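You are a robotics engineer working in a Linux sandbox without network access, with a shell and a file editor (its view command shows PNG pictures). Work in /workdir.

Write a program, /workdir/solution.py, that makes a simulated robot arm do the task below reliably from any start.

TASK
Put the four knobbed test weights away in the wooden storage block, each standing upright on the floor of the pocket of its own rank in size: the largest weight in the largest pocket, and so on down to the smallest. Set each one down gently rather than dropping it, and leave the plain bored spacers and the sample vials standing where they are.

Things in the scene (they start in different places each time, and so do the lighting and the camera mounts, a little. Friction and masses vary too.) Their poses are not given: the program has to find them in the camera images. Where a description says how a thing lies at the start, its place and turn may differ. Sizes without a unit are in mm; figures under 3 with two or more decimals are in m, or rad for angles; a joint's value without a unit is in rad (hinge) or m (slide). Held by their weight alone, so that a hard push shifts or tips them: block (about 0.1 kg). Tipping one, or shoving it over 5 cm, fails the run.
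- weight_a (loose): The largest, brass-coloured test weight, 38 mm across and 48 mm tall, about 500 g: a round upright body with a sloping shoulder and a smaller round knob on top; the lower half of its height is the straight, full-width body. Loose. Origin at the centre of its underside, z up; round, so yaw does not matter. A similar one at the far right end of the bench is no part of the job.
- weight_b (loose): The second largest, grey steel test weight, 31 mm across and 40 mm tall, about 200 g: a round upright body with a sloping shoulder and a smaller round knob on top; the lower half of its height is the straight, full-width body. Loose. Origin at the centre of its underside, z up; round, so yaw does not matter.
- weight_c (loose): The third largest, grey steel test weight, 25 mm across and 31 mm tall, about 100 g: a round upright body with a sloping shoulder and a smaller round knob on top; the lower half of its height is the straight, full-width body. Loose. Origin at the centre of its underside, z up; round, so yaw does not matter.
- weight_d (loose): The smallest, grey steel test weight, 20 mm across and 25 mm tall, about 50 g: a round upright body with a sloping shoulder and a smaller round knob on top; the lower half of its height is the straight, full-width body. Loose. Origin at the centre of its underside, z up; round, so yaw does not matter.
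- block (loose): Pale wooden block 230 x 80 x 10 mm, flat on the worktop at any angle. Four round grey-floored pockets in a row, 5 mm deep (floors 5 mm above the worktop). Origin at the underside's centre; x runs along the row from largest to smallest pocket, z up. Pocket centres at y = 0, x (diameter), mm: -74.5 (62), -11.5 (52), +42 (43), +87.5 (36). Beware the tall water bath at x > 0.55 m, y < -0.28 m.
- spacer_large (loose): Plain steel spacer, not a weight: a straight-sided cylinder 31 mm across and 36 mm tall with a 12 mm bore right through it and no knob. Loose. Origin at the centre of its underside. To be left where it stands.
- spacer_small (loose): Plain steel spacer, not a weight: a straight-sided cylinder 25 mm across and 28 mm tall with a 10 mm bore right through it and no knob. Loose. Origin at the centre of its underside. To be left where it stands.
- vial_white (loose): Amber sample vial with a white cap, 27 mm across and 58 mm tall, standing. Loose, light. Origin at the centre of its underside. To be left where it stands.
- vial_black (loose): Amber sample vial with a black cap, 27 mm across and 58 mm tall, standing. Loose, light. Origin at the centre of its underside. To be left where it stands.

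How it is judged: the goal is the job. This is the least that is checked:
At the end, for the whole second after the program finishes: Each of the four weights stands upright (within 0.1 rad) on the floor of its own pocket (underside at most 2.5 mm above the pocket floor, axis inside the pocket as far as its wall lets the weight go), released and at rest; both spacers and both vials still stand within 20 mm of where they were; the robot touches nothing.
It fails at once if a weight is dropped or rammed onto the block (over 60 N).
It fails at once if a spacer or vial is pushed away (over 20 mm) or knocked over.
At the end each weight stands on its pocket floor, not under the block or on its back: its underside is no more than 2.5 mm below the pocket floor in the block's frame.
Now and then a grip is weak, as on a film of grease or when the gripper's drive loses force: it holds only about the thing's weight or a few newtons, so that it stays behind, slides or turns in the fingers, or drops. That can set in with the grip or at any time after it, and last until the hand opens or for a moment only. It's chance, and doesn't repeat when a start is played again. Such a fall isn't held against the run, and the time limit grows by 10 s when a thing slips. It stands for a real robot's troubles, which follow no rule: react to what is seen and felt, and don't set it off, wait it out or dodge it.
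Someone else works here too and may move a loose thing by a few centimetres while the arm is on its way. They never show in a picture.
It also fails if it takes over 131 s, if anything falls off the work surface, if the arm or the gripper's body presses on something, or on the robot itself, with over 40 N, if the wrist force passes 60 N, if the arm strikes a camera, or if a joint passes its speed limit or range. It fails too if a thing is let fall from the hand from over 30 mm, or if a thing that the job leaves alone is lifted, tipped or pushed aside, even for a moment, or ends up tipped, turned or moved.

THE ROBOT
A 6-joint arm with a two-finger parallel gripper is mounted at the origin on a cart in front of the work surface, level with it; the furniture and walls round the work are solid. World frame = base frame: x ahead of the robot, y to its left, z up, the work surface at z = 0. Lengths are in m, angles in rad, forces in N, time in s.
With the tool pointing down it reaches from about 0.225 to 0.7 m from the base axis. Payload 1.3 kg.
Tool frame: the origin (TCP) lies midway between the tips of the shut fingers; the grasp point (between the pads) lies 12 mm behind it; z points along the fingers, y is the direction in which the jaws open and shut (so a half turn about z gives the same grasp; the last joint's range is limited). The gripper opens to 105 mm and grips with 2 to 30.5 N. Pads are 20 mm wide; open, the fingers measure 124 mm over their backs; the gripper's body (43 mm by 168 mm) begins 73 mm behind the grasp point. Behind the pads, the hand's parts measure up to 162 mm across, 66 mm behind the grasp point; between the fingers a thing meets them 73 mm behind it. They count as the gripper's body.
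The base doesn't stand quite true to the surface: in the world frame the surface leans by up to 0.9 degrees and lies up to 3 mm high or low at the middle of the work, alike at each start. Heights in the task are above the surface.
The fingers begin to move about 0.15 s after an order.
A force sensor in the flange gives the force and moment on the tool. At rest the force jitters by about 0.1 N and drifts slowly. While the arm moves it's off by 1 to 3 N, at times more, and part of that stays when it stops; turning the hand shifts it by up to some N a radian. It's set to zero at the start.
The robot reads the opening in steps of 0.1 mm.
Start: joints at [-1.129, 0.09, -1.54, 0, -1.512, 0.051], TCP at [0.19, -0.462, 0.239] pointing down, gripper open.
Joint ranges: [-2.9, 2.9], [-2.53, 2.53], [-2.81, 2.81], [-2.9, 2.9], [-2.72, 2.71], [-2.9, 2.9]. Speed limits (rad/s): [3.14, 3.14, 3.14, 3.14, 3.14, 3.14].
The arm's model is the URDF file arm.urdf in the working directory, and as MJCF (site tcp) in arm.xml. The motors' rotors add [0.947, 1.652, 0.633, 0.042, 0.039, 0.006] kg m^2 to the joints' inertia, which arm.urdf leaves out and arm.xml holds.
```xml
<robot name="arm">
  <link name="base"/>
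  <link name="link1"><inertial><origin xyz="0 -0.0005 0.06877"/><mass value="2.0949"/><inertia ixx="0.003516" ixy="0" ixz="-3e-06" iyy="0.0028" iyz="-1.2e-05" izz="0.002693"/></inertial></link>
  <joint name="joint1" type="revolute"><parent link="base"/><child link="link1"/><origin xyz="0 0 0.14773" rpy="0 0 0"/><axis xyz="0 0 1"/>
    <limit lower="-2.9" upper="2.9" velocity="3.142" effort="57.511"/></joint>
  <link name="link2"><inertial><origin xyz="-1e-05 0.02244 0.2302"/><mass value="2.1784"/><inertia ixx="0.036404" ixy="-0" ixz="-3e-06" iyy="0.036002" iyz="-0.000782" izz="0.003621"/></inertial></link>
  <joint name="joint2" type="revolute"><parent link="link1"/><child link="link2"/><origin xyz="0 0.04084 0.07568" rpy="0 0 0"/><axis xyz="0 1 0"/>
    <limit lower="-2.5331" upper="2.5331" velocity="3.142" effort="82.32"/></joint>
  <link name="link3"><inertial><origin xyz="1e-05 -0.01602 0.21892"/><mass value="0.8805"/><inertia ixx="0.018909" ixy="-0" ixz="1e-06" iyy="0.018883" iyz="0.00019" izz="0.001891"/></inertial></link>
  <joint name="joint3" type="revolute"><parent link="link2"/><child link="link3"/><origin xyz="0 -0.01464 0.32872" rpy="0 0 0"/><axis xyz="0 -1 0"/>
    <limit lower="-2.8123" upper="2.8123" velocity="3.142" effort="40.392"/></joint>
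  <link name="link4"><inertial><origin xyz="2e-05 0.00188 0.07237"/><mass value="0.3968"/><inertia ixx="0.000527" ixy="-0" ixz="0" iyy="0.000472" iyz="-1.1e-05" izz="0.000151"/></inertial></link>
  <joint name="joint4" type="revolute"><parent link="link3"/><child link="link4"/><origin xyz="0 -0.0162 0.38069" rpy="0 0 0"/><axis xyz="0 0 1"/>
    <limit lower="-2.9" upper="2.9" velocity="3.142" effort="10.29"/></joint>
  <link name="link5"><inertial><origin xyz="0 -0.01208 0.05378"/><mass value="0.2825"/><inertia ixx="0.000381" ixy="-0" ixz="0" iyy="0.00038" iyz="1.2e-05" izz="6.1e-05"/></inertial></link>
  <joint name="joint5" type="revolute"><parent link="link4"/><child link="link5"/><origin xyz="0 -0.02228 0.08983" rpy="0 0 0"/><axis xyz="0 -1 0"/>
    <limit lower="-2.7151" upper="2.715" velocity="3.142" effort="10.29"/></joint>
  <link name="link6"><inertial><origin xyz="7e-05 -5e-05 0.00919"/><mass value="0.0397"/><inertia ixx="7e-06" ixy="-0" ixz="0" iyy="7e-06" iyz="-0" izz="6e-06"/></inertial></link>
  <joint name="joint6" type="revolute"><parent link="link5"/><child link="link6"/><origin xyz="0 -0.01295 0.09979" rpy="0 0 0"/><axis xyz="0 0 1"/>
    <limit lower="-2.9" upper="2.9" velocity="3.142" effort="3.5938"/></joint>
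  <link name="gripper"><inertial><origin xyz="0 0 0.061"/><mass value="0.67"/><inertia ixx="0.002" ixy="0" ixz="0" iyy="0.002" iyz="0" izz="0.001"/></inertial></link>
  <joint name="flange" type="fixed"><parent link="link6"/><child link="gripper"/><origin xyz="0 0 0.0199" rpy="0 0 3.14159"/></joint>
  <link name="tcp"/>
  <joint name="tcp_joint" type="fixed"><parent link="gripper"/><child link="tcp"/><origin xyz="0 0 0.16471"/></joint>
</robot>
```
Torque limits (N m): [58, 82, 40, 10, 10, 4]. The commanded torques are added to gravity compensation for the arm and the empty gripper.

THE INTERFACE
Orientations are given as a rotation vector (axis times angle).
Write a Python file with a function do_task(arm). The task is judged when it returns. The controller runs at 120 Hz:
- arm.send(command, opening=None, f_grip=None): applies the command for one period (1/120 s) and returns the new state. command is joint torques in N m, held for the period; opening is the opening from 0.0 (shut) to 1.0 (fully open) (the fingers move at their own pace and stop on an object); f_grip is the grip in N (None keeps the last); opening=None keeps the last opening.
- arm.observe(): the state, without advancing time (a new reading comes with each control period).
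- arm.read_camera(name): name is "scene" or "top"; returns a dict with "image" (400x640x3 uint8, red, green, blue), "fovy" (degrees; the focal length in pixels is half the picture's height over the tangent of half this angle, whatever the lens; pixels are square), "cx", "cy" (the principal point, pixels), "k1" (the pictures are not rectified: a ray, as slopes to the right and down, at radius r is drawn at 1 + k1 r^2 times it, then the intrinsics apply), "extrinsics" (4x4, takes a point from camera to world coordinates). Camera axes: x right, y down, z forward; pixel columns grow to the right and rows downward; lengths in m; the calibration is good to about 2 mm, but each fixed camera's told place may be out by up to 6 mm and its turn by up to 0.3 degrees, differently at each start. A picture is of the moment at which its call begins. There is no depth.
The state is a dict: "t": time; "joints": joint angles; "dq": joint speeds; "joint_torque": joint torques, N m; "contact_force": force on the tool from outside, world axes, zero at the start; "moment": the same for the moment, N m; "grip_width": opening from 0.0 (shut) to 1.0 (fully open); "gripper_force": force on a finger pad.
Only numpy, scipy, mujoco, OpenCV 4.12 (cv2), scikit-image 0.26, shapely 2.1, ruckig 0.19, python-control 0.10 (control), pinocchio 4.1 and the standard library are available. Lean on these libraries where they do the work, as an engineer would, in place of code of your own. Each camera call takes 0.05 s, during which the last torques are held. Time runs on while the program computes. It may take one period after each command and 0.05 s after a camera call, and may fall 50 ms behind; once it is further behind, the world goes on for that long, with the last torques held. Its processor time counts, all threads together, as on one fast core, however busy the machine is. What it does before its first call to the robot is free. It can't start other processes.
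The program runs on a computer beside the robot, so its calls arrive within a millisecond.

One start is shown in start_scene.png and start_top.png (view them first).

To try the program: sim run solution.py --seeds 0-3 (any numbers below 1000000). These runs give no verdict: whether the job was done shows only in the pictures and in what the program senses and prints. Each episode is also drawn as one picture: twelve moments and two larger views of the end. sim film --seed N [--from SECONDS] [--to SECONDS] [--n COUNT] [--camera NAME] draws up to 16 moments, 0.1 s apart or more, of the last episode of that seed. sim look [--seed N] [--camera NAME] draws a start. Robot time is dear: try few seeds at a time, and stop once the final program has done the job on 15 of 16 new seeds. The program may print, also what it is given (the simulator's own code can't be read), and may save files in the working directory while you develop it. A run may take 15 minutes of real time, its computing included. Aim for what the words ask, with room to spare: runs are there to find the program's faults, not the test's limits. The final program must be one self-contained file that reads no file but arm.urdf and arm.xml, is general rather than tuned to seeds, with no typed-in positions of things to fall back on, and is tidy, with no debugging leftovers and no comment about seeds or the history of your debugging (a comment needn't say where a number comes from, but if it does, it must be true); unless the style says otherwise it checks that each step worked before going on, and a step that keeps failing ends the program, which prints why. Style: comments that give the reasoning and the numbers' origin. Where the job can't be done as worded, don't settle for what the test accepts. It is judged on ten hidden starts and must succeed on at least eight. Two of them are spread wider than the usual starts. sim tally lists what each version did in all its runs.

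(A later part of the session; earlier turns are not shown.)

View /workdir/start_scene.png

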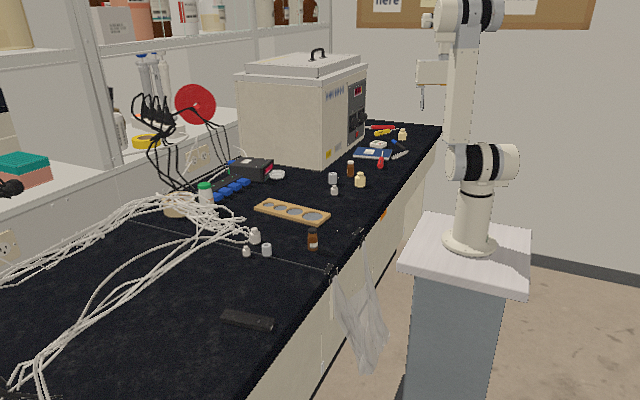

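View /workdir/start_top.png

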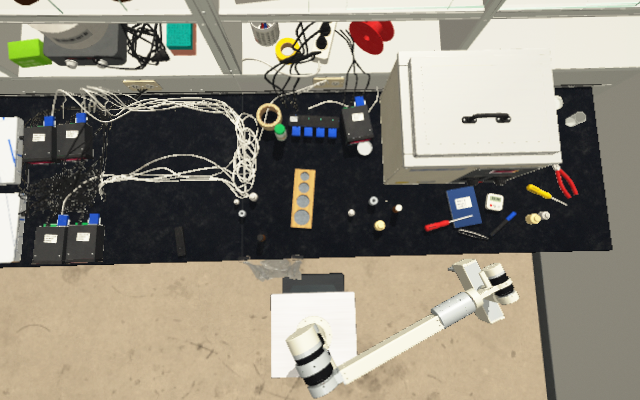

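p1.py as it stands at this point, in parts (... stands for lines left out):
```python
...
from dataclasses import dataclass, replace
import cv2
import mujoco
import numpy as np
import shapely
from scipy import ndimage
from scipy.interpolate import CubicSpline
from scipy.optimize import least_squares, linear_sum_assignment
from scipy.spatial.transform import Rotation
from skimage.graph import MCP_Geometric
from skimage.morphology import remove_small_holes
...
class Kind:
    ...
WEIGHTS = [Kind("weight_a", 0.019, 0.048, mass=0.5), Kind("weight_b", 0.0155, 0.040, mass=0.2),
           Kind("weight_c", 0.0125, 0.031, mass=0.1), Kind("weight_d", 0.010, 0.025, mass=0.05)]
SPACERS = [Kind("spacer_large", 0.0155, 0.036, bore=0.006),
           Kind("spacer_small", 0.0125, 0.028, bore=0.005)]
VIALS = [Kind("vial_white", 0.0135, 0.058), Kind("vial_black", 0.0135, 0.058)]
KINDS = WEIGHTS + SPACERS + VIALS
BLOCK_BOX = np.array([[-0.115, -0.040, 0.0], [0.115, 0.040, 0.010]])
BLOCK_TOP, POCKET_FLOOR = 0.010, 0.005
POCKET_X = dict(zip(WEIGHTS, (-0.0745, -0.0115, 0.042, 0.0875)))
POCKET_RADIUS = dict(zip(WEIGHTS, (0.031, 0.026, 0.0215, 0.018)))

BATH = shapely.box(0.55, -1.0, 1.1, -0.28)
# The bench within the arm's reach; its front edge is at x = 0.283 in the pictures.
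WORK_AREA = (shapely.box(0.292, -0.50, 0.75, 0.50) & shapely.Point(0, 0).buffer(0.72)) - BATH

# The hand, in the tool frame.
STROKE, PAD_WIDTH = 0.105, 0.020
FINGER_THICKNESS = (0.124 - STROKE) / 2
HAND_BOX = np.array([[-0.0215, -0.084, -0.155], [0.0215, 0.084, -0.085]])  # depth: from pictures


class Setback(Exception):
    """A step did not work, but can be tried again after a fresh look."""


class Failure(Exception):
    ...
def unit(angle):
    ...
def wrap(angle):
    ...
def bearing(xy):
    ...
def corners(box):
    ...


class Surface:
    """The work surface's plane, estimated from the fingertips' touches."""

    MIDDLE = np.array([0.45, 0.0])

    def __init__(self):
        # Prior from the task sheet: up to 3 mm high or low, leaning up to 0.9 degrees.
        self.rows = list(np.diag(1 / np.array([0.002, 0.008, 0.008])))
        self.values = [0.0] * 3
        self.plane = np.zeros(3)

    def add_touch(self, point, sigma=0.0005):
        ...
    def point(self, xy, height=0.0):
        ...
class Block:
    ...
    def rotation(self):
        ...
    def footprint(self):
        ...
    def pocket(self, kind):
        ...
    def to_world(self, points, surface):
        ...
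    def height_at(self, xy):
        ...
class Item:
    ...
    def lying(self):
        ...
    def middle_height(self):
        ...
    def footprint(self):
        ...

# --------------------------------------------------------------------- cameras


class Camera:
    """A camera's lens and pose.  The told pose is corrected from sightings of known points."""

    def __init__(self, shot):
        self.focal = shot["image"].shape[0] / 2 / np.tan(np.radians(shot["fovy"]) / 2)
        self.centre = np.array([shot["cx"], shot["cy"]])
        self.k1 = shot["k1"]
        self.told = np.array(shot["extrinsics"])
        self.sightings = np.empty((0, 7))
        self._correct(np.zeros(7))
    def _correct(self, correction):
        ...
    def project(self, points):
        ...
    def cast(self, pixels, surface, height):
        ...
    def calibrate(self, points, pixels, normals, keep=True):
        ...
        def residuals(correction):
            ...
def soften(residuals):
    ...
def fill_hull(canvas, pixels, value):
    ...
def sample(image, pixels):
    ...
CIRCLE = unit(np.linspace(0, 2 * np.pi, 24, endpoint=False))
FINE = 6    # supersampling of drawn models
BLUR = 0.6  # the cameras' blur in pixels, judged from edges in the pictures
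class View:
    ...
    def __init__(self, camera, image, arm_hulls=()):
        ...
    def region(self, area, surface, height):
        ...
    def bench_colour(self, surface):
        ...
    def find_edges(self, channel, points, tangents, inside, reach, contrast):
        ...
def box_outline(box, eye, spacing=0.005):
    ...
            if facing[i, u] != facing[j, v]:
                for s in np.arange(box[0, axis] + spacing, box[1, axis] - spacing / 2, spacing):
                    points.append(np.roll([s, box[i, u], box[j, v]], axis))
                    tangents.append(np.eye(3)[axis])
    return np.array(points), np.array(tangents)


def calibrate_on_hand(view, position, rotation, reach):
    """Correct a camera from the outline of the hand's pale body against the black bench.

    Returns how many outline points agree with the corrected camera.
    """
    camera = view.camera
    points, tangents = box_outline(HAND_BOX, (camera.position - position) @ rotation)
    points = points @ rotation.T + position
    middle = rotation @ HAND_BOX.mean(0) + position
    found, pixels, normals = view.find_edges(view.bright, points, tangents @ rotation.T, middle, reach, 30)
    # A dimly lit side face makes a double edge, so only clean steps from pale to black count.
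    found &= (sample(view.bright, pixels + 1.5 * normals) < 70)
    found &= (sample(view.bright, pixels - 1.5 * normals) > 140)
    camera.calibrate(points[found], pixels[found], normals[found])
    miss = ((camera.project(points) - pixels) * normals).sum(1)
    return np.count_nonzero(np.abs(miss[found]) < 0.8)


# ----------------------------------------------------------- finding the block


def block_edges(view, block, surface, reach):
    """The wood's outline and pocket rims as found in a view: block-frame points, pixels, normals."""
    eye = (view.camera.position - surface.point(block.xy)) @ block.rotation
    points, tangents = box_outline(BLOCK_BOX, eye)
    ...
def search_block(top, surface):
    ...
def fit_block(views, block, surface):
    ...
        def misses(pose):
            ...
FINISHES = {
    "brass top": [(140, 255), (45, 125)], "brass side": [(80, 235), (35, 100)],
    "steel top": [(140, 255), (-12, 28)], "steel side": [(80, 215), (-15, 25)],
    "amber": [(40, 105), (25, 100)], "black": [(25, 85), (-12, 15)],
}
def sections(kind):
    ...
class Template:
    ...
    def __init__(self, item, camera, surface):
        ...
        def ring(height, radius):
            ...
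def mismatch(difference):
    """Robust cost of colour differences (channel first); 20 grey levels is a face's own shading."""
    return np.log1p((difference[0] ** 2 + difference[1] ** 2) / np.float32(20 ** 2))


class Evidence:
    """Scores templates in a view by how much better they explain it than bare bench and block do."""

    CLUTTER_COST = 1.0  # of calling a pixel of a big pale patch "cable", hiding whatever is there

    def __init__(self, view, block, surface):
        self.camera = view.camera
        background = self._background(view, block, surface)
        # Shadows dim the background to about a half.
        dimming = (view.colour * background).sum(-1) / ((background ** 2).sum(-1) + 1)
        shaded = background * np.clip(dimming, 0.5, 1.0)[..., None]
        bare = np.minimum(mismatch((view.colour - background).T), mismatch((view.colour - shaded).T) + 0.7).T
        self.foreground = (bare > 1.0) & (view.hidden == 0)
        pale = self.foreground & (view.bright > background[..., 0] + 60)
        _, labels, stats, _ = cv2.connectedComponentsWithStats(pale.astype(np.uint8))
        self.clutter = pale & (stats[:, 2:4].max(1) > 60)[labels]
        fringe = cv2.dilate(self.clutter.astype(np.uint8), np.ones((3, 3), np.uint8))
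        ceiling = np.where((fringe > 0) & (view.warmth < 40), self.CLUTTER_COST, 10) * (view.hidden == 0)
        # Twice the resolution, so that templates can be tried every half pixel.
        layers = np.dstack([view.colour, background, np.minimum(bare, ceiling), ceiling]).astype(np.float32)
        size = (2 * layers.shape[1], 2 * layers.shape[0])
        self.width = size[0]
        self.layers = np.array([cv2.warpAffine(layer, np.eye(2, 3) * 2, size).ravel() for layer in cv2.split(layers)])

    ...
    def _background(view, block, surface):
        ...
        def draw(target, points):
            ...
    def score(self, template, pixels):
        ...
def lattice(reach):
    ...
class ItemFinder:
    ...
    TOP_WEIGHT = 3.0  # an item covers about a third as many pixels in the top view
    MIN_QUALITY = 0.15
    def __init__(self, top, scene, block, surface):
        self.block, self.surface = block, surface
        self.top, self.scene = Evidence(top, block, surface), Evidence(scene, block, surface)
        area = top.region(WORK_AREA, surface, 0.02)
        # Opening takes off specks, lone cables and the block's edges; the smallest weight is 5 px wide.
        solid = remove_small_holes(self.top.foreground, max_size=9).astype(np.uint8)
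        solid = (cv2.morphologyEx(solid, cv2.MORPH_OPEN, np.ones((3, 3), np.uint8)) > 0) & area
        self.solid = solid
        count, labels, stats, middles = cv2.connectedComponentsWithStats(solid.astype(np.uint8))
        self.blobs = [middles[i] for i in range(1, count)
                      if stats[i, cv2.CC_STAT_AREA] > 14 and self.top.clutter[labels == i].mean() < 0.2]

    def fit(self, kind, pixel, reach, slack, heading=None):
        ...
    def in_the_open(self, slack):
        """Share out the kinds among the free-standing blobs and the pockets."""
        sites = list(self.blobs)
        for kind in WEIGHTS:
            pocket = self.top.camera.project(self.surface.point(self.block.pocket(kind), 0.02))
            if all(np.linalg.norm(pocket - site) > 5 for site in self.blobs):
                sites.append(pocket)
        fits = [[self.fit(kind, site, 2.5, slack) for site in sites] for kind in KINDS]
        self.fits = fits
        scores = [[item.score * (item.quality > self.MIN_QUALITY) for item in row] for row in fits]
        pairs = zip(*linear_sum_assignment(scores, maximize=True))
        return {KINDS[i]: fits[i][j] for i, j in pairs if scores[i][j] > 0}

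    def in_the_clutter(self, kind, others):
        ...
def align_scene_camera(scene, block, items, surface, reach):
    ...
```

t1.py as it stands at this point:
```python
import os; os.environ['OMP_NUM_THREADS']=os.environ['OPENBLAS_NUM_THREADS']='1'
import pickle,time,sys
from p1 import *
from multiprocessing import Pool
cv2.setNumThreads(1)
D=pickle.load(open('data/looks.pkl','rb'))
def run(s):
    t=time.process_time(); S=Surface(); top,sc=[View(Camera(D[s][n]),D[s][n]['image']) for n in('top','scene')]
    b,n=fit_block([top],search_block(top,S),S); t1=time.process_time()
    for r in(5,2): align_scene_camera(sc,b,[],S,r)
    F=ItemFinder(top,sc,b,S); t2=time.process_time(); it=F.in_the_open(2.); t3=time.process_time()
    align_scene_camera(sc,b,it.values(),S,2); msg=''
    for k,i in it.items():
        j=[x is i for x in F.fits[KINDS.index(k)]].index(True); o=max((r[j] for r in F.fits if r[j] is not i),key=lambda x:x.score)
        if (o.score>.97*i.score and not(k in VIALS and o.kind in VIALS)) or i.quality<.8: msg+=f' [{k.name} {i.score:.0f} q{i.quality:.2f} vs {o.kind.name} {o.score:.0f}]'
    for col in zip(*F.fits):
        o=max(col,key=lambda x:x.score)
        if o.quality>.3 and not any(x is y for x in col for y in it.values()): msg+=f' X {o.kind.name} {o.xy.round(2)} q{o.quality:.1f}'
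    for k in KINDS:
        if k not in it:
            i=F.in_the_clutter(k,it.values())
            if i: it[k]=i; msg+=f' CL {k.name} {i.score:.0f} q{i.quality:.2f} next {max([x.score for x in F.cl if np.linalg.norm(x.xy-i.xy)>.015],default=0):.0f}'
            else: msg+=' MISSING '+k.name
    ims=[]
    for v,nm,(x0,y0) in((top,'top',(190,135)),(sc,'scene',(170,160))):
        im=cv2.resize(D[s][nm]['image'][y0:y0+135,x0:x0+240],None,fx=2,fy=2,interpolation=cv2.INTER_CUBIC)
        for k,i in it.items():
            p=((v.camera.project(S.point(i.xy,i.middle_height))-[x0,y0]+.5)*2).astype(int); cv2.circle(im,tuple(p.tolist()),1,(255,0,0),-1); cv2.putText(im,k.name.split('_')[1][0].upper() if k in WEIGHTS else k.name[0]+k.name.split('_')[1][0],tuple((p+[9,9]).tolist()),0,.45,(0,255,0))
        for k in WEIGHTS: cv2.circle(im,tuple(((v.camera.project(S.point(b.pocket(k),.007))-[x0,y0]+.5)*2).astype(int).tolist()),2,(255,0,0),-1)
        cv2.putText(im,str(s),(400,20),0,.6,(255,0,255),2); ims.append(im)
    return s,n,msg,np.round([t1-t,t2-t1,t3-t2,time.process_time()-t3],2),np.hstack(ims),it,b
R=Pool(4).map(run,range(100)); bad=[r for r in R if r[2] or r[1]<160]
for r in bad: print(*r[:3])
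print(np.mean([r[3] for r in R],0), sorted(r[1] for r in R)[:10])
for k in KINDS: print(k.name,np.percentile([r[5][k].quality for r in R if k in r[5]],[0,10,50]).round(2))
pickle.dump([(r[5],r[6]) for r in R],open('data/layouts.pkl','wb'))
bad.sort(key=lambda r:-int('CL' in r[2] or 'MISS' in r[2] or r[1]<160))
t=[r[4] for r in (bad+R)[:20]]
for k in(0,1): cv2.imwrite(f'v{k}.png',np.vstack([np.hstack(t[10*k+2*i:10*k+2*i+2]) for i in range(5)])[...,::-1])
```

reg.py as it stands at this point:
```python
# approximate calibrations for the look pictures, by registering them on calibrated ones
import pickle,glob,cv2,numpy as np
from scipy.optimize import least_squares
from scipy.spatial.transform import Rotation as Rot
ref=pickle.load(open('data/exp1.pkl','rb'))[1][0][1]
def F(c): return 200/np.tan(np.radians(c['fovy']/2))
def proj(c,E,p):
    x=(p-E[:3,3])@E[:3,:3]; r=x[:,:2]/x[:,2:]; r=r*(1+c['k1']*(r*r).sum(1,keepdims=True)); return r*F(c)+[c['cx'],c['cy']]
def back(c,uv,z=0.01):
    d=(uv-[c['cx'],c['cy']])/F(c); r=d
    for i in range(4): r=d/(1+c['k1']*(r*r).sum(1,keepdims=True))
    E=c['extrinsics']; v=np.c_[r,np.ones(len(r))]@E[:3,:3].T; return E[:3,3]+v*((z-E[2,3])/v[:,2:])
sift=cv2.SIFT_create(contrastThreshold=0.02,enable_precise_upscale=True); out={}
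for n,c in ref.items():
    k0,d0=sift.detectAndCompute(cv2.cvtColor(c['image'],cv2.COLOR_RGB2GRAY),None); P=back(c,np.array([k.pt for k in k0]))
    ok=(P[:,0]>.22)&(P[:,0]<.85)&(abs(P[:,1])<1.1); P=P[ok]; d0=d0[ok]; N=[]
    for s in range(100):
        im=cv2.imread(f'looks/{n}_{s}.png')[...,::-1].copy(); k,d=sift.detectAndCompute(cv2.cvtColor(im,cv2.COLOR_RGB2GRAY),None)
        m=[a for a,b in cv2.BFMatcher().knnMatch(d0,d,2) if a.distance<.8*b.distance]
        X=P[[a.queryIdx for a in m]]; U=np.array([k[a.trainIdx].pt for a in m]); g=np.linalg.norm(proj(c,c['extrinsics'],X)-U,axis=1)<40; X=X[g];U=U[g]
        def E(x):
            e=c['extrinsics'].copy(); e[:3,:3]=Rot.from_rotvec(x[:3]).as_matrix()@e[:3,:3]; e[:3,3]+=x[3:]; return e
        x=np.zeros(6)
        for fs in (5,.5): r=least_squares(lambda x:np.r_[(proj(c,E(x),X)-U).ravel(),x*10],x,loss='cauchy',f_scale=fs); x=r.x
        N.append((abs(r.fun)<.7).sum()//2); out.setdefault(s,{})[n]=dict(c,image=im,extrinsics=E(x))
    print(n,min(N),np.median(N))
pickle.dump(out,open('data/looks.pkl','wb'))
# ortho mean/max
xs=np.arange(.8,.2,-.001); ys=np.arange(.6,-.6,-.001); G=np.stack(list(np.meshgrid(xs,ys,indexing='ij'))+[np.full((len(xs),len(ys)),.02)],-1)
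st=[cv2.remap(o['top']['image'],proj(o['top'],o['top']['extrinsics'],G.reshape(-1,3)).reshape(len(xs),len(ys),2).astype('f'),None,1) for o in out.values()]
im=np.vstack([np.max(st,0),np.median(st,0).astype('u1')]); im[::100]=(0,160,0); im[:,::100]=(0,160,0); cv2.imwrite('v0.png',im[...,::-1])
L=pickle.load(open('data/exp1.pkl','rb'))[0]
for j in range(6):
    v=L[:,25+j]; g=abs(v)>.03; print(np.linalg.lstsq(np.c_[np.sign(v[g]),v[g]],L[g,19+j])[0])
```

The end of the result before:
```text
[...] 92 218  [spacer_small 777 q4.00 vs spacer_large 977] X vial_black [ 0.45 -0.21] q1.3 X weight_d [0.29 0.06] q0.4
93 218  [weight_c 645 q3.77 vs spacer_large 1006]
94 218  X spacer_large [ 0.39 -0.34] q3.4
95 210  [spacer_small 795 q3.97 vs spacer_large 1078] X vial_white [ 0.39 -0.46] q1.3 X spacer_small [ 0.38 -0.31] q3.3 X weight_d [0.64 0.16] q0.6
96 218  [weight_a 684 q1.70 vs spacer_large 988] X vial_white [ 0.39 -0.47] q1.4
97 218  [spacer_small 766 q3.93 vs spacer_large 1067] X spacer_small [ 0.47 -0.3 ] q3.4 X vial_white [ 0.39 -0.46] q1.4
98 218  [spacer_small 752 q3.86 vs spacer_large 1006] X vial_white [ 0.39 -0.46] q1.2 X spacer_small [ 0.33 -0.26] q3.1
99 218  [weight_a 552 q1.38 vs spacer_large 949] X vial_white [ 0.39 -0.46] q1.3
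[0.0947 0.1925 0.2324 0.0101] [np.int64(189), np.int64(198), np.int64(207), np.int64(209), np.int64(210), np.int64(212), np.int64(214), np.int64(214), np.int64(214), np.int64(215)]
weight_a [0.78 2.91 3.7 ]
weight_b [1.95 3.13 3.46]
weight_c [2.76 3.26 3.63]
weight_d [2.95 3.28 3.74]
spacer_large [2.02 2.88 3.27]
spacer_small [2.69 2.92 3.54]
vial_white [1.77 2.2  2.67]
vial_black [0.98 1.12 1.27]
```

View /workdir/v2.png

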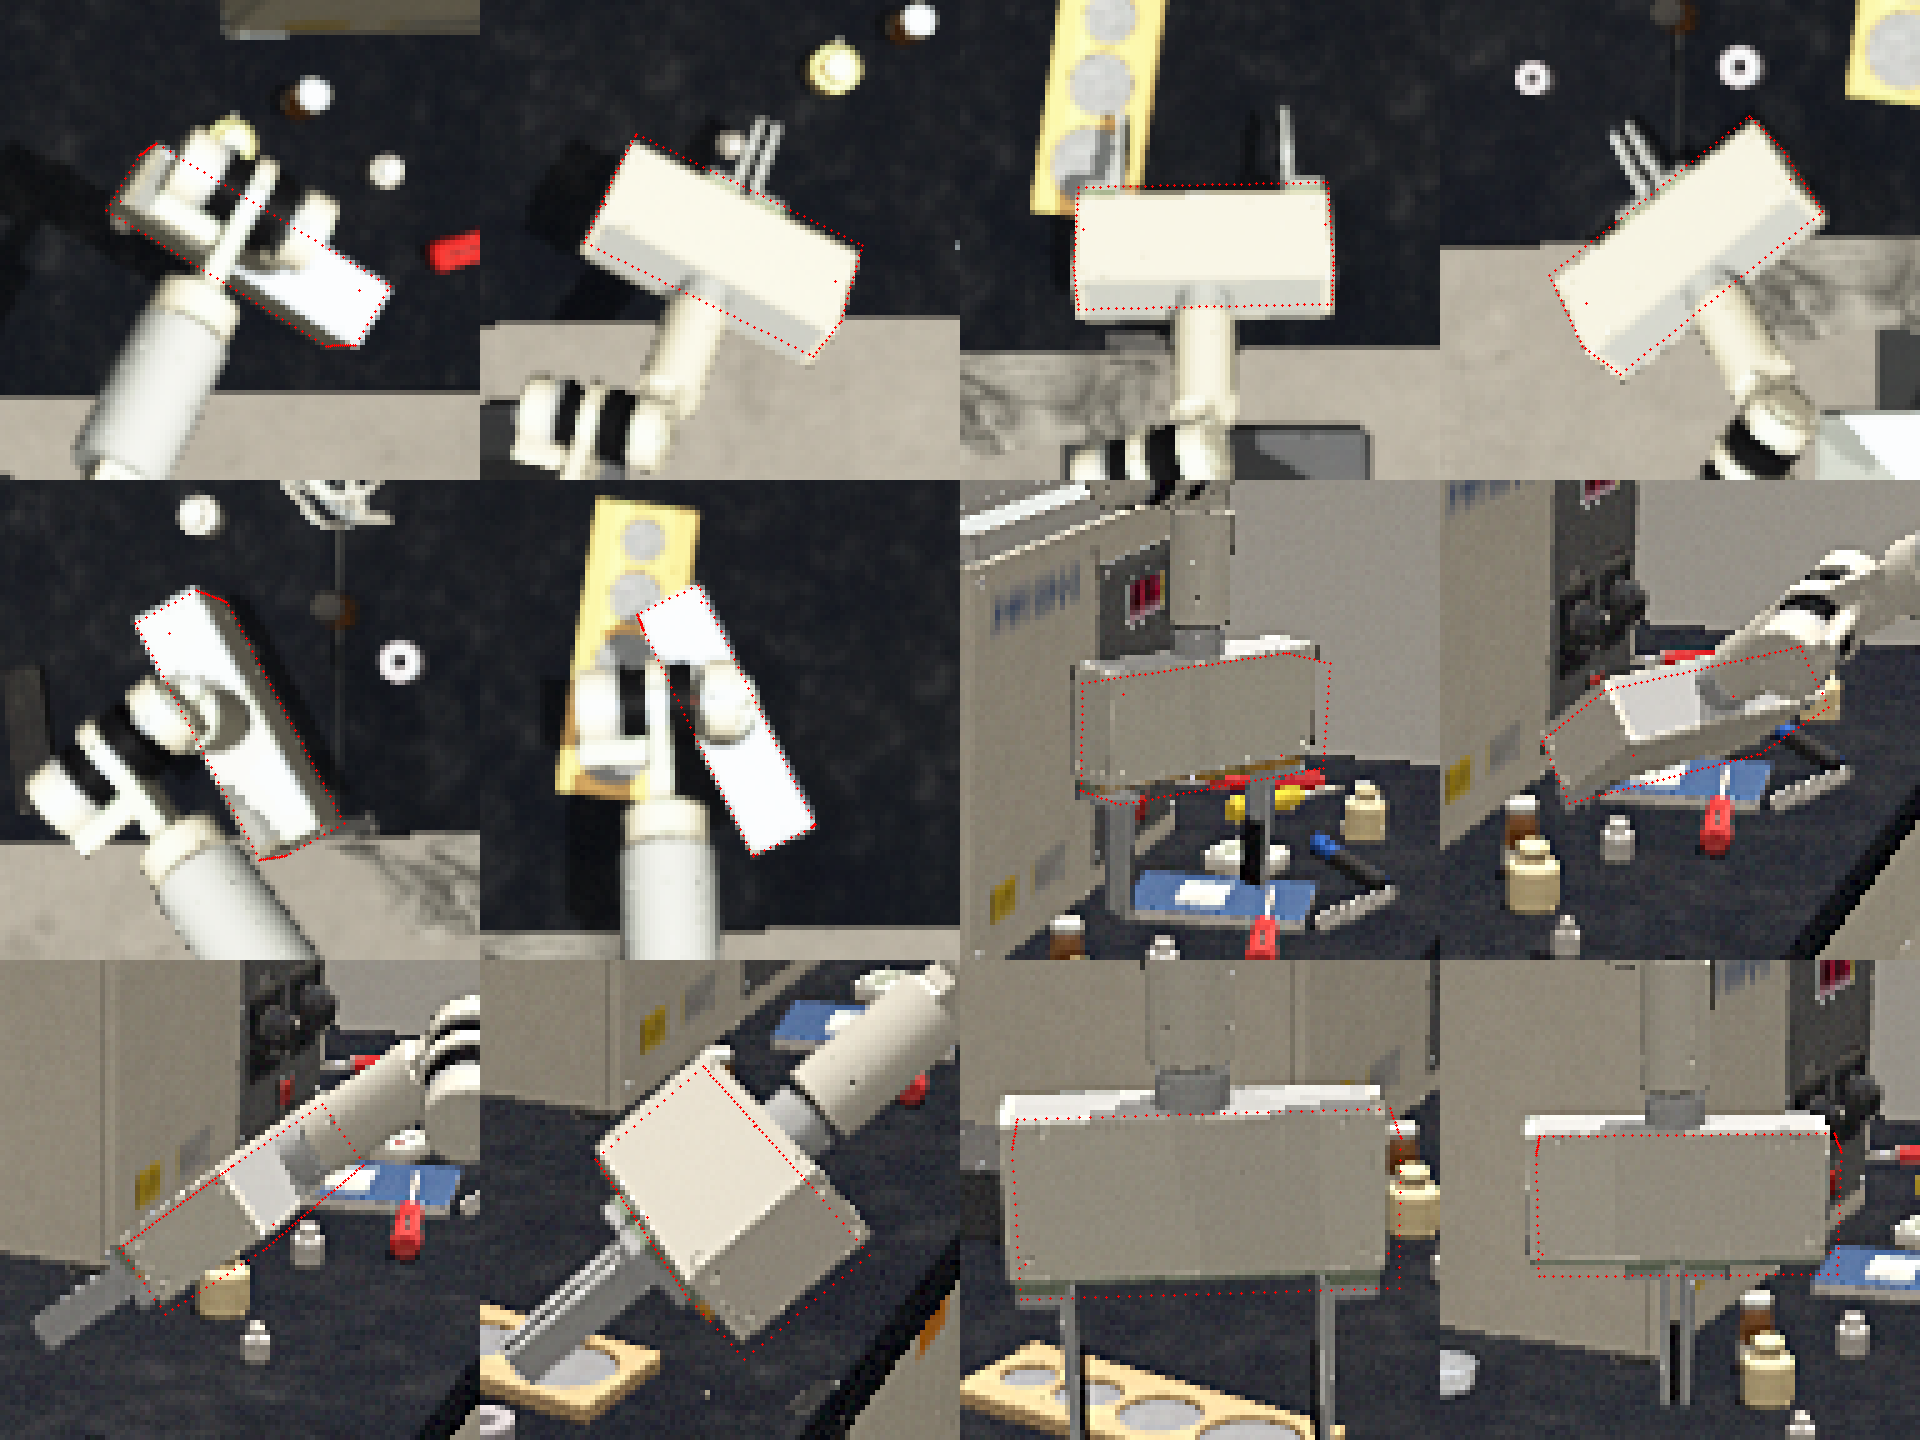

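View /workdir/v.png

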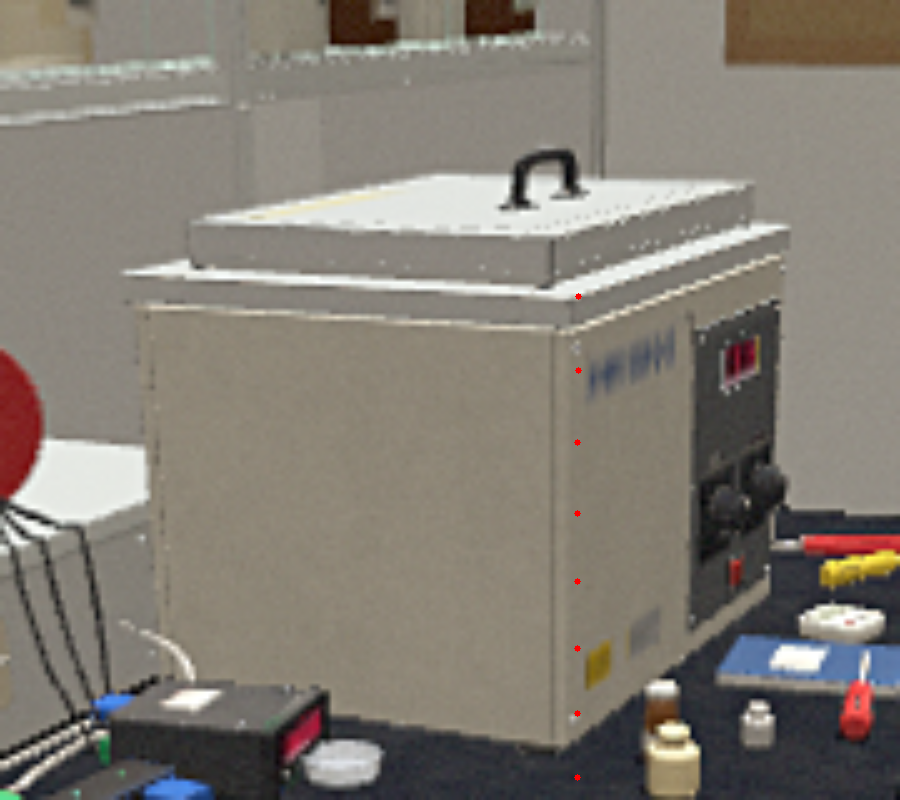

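```bash
cd /workdir; cat > ed.py <<'E'
def edit(path,*pairs):
    s=open(path).read()
    for p in pairs:
        if len(p)==2:
            assert s.count(p[0])==1,(s.count(p[0]),p[0]); s=s.replace(*p)
        else:
            i=s.index(p[0]); j=s.index(p[1],i); s=s[:i]+p[2]+s[j:]
    open(path,'w').write(s)
E
python3 - <<'E'
from ed import edit
edit('p1.py',
("buffer(0.72)","buffer(0.70)"),
("-0.084, -0.155]","-0.084, -0.160]"),
("def calibrate_on_hand","# ----------------------------------------------------------- finding the block",'''def calibrate_on_hand(view, position, rotation, reach):
    """Correct the top camera from the outline of the brightly lit back of the hand's body.

    Returns how many outline points agree with the corrected camera.
    """
    camera = view.camera
    back = HAND_BOX.copy()
    back[1, 2] = back[0, 2]
    points, tangents = box_outline(back, np.array([0, 0, -1.0]))
    points = points @ rotation.T + position
    middle = rotation @ back.mean(0) + position
    found, pixels, normals = view.find_edges(view.bright, points, tangents @ rotation.T, middle, reach, 30)
    found &= sample(view.bright, pixels - 2 * normals) > 170
    found &= sample(view.bright, pixels + 2 * normals) < 150
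    camera.calibrate(points[found], pixels[found], normals[found])
    miss = ((camera.project(points) - pixels) * normals).sum(1)
    return np.count_nonzero(np.abs(miss[found]) < 0.8)


'''),
("    def __init__(self, view, block, surface):\n        self.camera = view.camera","    def __init__(self, view, block, surface, clutter_size):\n        self.camera = view.camera"),
("max(1) > 60)","max(1) > clutter_size)"),
("""        ceiling = np.where((fringe > 0) & (view.warmth < 40), self.CLUTTER_COST, 10) * (view.hidden == 0)
""","""        ceiling = np.select([view.hidden > 0, (fringe > 0) & (view.warmth < 40), self.foreground],
                            [0, self.CLUTTER_COST, self.STRANGER_COST], 10)
"""),
("    CLUTTER_COST = 1.0","\n    def __init__",'''    # No pixel costs more than it does to put it down to something else:
    CLUTTER_COST = 1.0   # to a cable, if it is part of a pale patch too big to be an item
    STRANGER_COST = 3.0  # to any other thing, if it is plainly not background
'''),
("Evidence(top, block, surface), Evidence(scene, block, surface)","Evidence(top, block, surface, 15), Evidence(scene, block, surface, 60)"),
("        solid = (cv2.morph","\n    def fit(",'''        solid = cv2.morphologyEx(solid, cv2.MORPH_OPEN, np.ones((3, 3), np.uint8))
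        self.solid = (solid > 0) & area
        _, labels, stats, middles = cv2.connectedComponentsWithStats(solid)
        self.blobs = [middles[i] for i in np.unique(labels[self.solid])
                      if stats[i, cv2.CC_STAT_AREA] > 14 and stats[i, 2:4].max() <= 16
                      and self.top.clutter[labels == i].mean() < 0.2]
'''),
("        scores = [[item","        pairs =",'''        scores = np.array([[item.score * (item.quality > self.MIN_QUALITY) for item in row] for row in fits])
        scores[scores < 0.85 * scores.max(0)] = 0  # a site is never given to a kind that clearly fits worse
'''))
edit('t1.py',("i.quality<.8","i.quality<.7"))
E
python3 t1.py | tail -60
```

View /workdir/v0.png

```text
23 218  CL vial_white 487 q1.21 next 0
25 218  CL vial_black 529 q1.05 next 147
26 218  CL weight_a 848 q1.68 next 0
28 207  [weight_d 33 q0.26 vs spacer_small 18] X spacer_small [0.65 0.18] q0.3
29 218  CL weight_a 1251 q2.17 next 546
30 218  CL vial_black 142 q0.43 next 0
31 218  X weight_d [0.66 0.15] q0.4
32 218  CL weight_d 73 q0.48 next 50
34 218  CL spacer_large 240 q0.57 next 96 CL vial_black 95 q0.29 next 0
35 218  CL vial_black 115 q0.35 next 0
36 218  CL spacer_small 142 q0.56 next 70
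40 218  X vial_black [0.38 0.31] q0.9
41 218  CL weight_b 143 q0.41 next 89 CL vial_black 587 q1.24 next 265
42 218  CL vial_black 524 q1.29 next 104
45 218  CL weight_c 123 q0.53 next 70
46 218  CL vial_black 329 q0.80 next 143
49 218  CL weight_d 94 q0.61 next 61 CL vial_black 566 q1.15 next 105
50 218  X vial_black [0.46 0.31] q0.9 CL spacer_large 525 q1.40 next 92
52 218  X spacer_small [0.6  0.16] q0.4
54 218  CL spacer_large 276 q0.74 next 97 CL vial_black 149 q0.47 next 107
55 218  CL weight_d 60 q0.40 next 57
56 218  CL spacer_large 605 q1.59 next 99
57 218  CL vial_black 485 q1.19 next 0
58 218  CL weight_a 908 q1.59 next 77 CL vial_black 139 q0.44 next 0
60 218  CL weight_c 96 q0.41 next 73
62 218  CL vial_black 488 q1.08 next 0
63 209  X weight_d [0.59 0.21] q0.7 CL weight_b 263 q0.74 next 130 CL vial_black 130 q0.40 next 87
64 218  [weight_c 500 q2.84 vs vial_white 508] CL weight_a 635 q1.19 next 0
65 218  CL weight_b 228 q0.59 next 90 CL vial_black 425 q1.03 next 187
66 214  CL weight_b 109 q0.32 next 0
67 218  CL weight_b 122 q0.34 next 102
69 218  MISSING vial_black
70 198  X spacer_large [0.68 0.2 ] q0.4 X weight_d [0.65 0.15] q0.4
71 218  CL weight_a 1298 q2.31 next 100 CL vial_black 205 q0.64 next 172
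72 218  CL spacer_small 238 q0.92 next 88 CL vial_black 556 q1.16 next 151
73 218  CL weight_a 996 q1.81 next 0
77 218  CL weight_a 1242 q2.42 next 0 CL spacer_large 252 q0.63 next 78
79 218  CL vial_black 116 q0.35 next 105
81 218  CL vial_black 128 q0.40 next 0
82 218  X weight_d [0.63 0.15] q0.4
83 218  CL vial_white 371 q0.90 next 115 CL vial_black 628 q1.30 next 102
85 218  X weight_d [0.64 0.14] q0.3 CL vial_black 133 q0.40 next 0
86 218  CL weight_d 267 q1.76 next 54 CL vial_black 271 q0.90 next 214
89 218  CL weight_c 121 q0.53 next 84
90 218  X weight_d [0.56 0.02] q0.9 X weight_c [ 0.52 -0.01] q0.8 X weight_d [ 0.44 -0.1 ] q0.6 CL vial_black 354 q1.18 next 298
92 218  CL spacer_small 118 q0.48 next 70
93 218  CL weight_c 138 q0.64 next 71 CL vial_black 536 q1.11 next 99
94 218  CL vial_black 308 q0.95 next 275
95 210  X weight_d [0.64 0.16] q0.6
96 218  CL weight_a 1083 q2.01 next 0
99 218  CL weight_a 1056 q1.94 next 303
[0.0783 0.1527 0.1372 0.0563] [np.int64(189), np.int64(198), np.int64(207), np.int64(209), np.int64(210), np.int64(212), np.int64(214), np.int64(214), np.int64(214), np.int64(215)]
weight_a [1.19 2.13 2.45]
weight_b [0.32 2.06 2.54]
weight_c [0.41 2.31 2.64]
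weight_d [0.26 2.33 2.7 ]
spacer_large [0.46 1.64 2.4 ]
spacer_small [0.48 2.2  2.52]
vial_white [0.9  1.65 2.  ]
vial_black [0.29 0.7  1.17]
```

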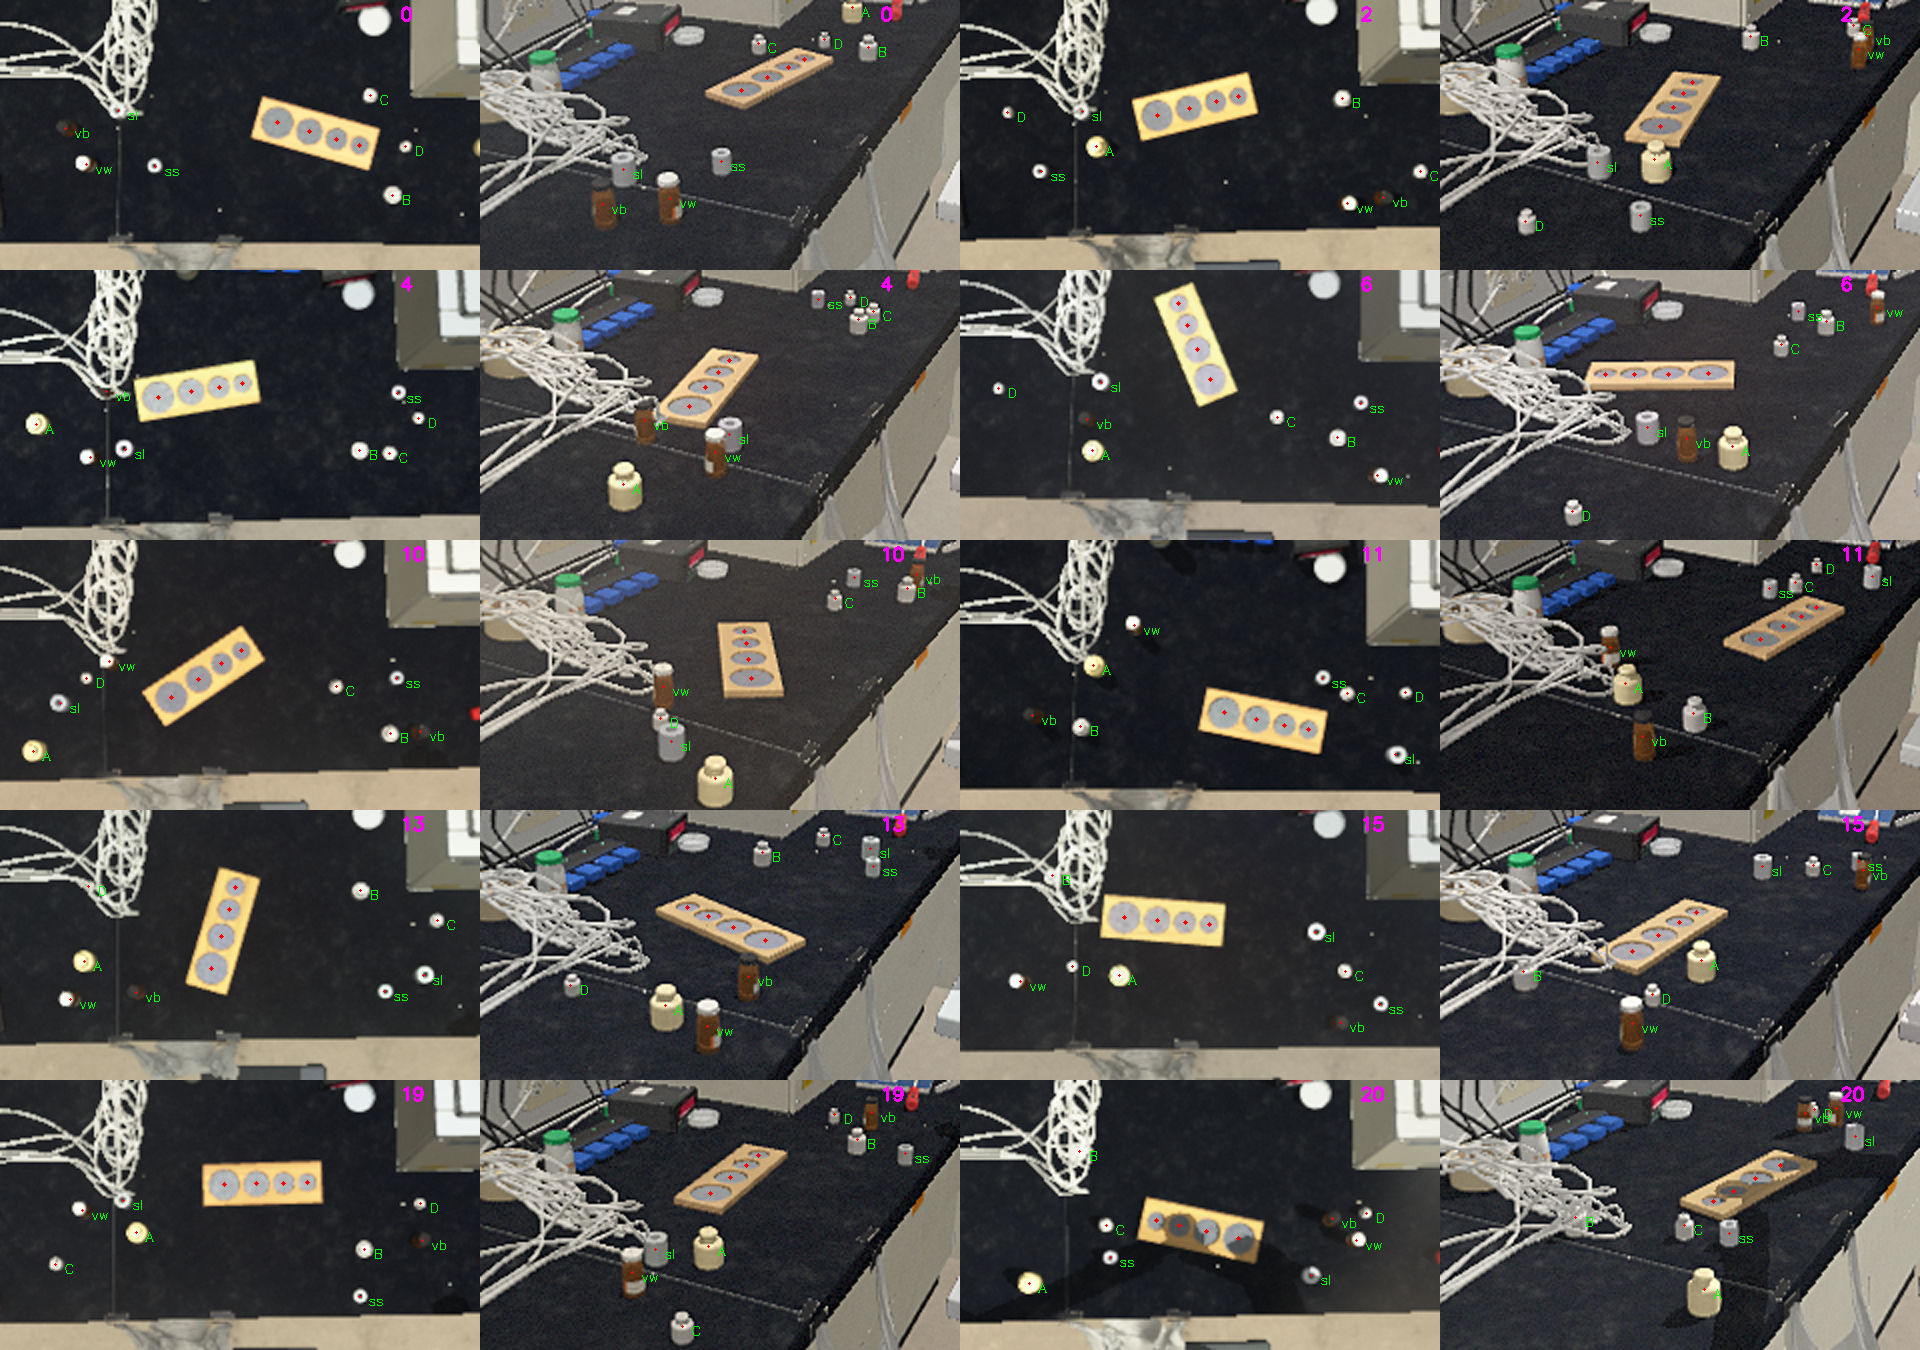

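```bash
cd /workdir; cat > t4.py <<'E'
import pickle,sys
from p1 import *
D=pickle.load(open('data/looks.pkl','rb')); L=pickle.load(open('data/layouts.pkl','rb')); S=Surface(); t=[]
for s in range(100):
    w=[i for k,i in L[s][0].items() if k in WEIGHTS and i.quality<.6]
    if not w: continue
    ims=[]
    for n in('top','scene'):
        c=Camera(D[s][n]); u,v=c.project(np.array([.58,.27,.02])).astype(int)-([22,25] if n=='top' else [36,25]); W=44 if n=='top' else 82
        im=cv2.resize(D[s][n]['image'][v:v+50,u:u+W],None,fx=5,fy=5,interpolation=cv2.INTER_CUBIC)
        for i in w:
            p=c.project(S.point(i.xy,i.middle_height)) if n=='top' else i.pixel
            cv2.circle(im,tuple(((p-[u,v]+.5)*5).astype(int).tolist()),2,(255,0,0),-1)
        cv2.putText(im,f'{s} {w[0].kind.name[-1]} {w[0].score:.0f}',(5,240),0,.6,(0,255,0),2); ims.append(im)
    t.append(np.hstack(ims))
print(len(t)); t+=[t[0]*0]*3
cv2.imwrite('v.png',np.vstack([np.hstack(t[3*i:3*i+3]) for i in range((len(t)-1)//3)])[...,::-1])
E
python3 t4.py
```

View /workdir/v.png

```text
12
```

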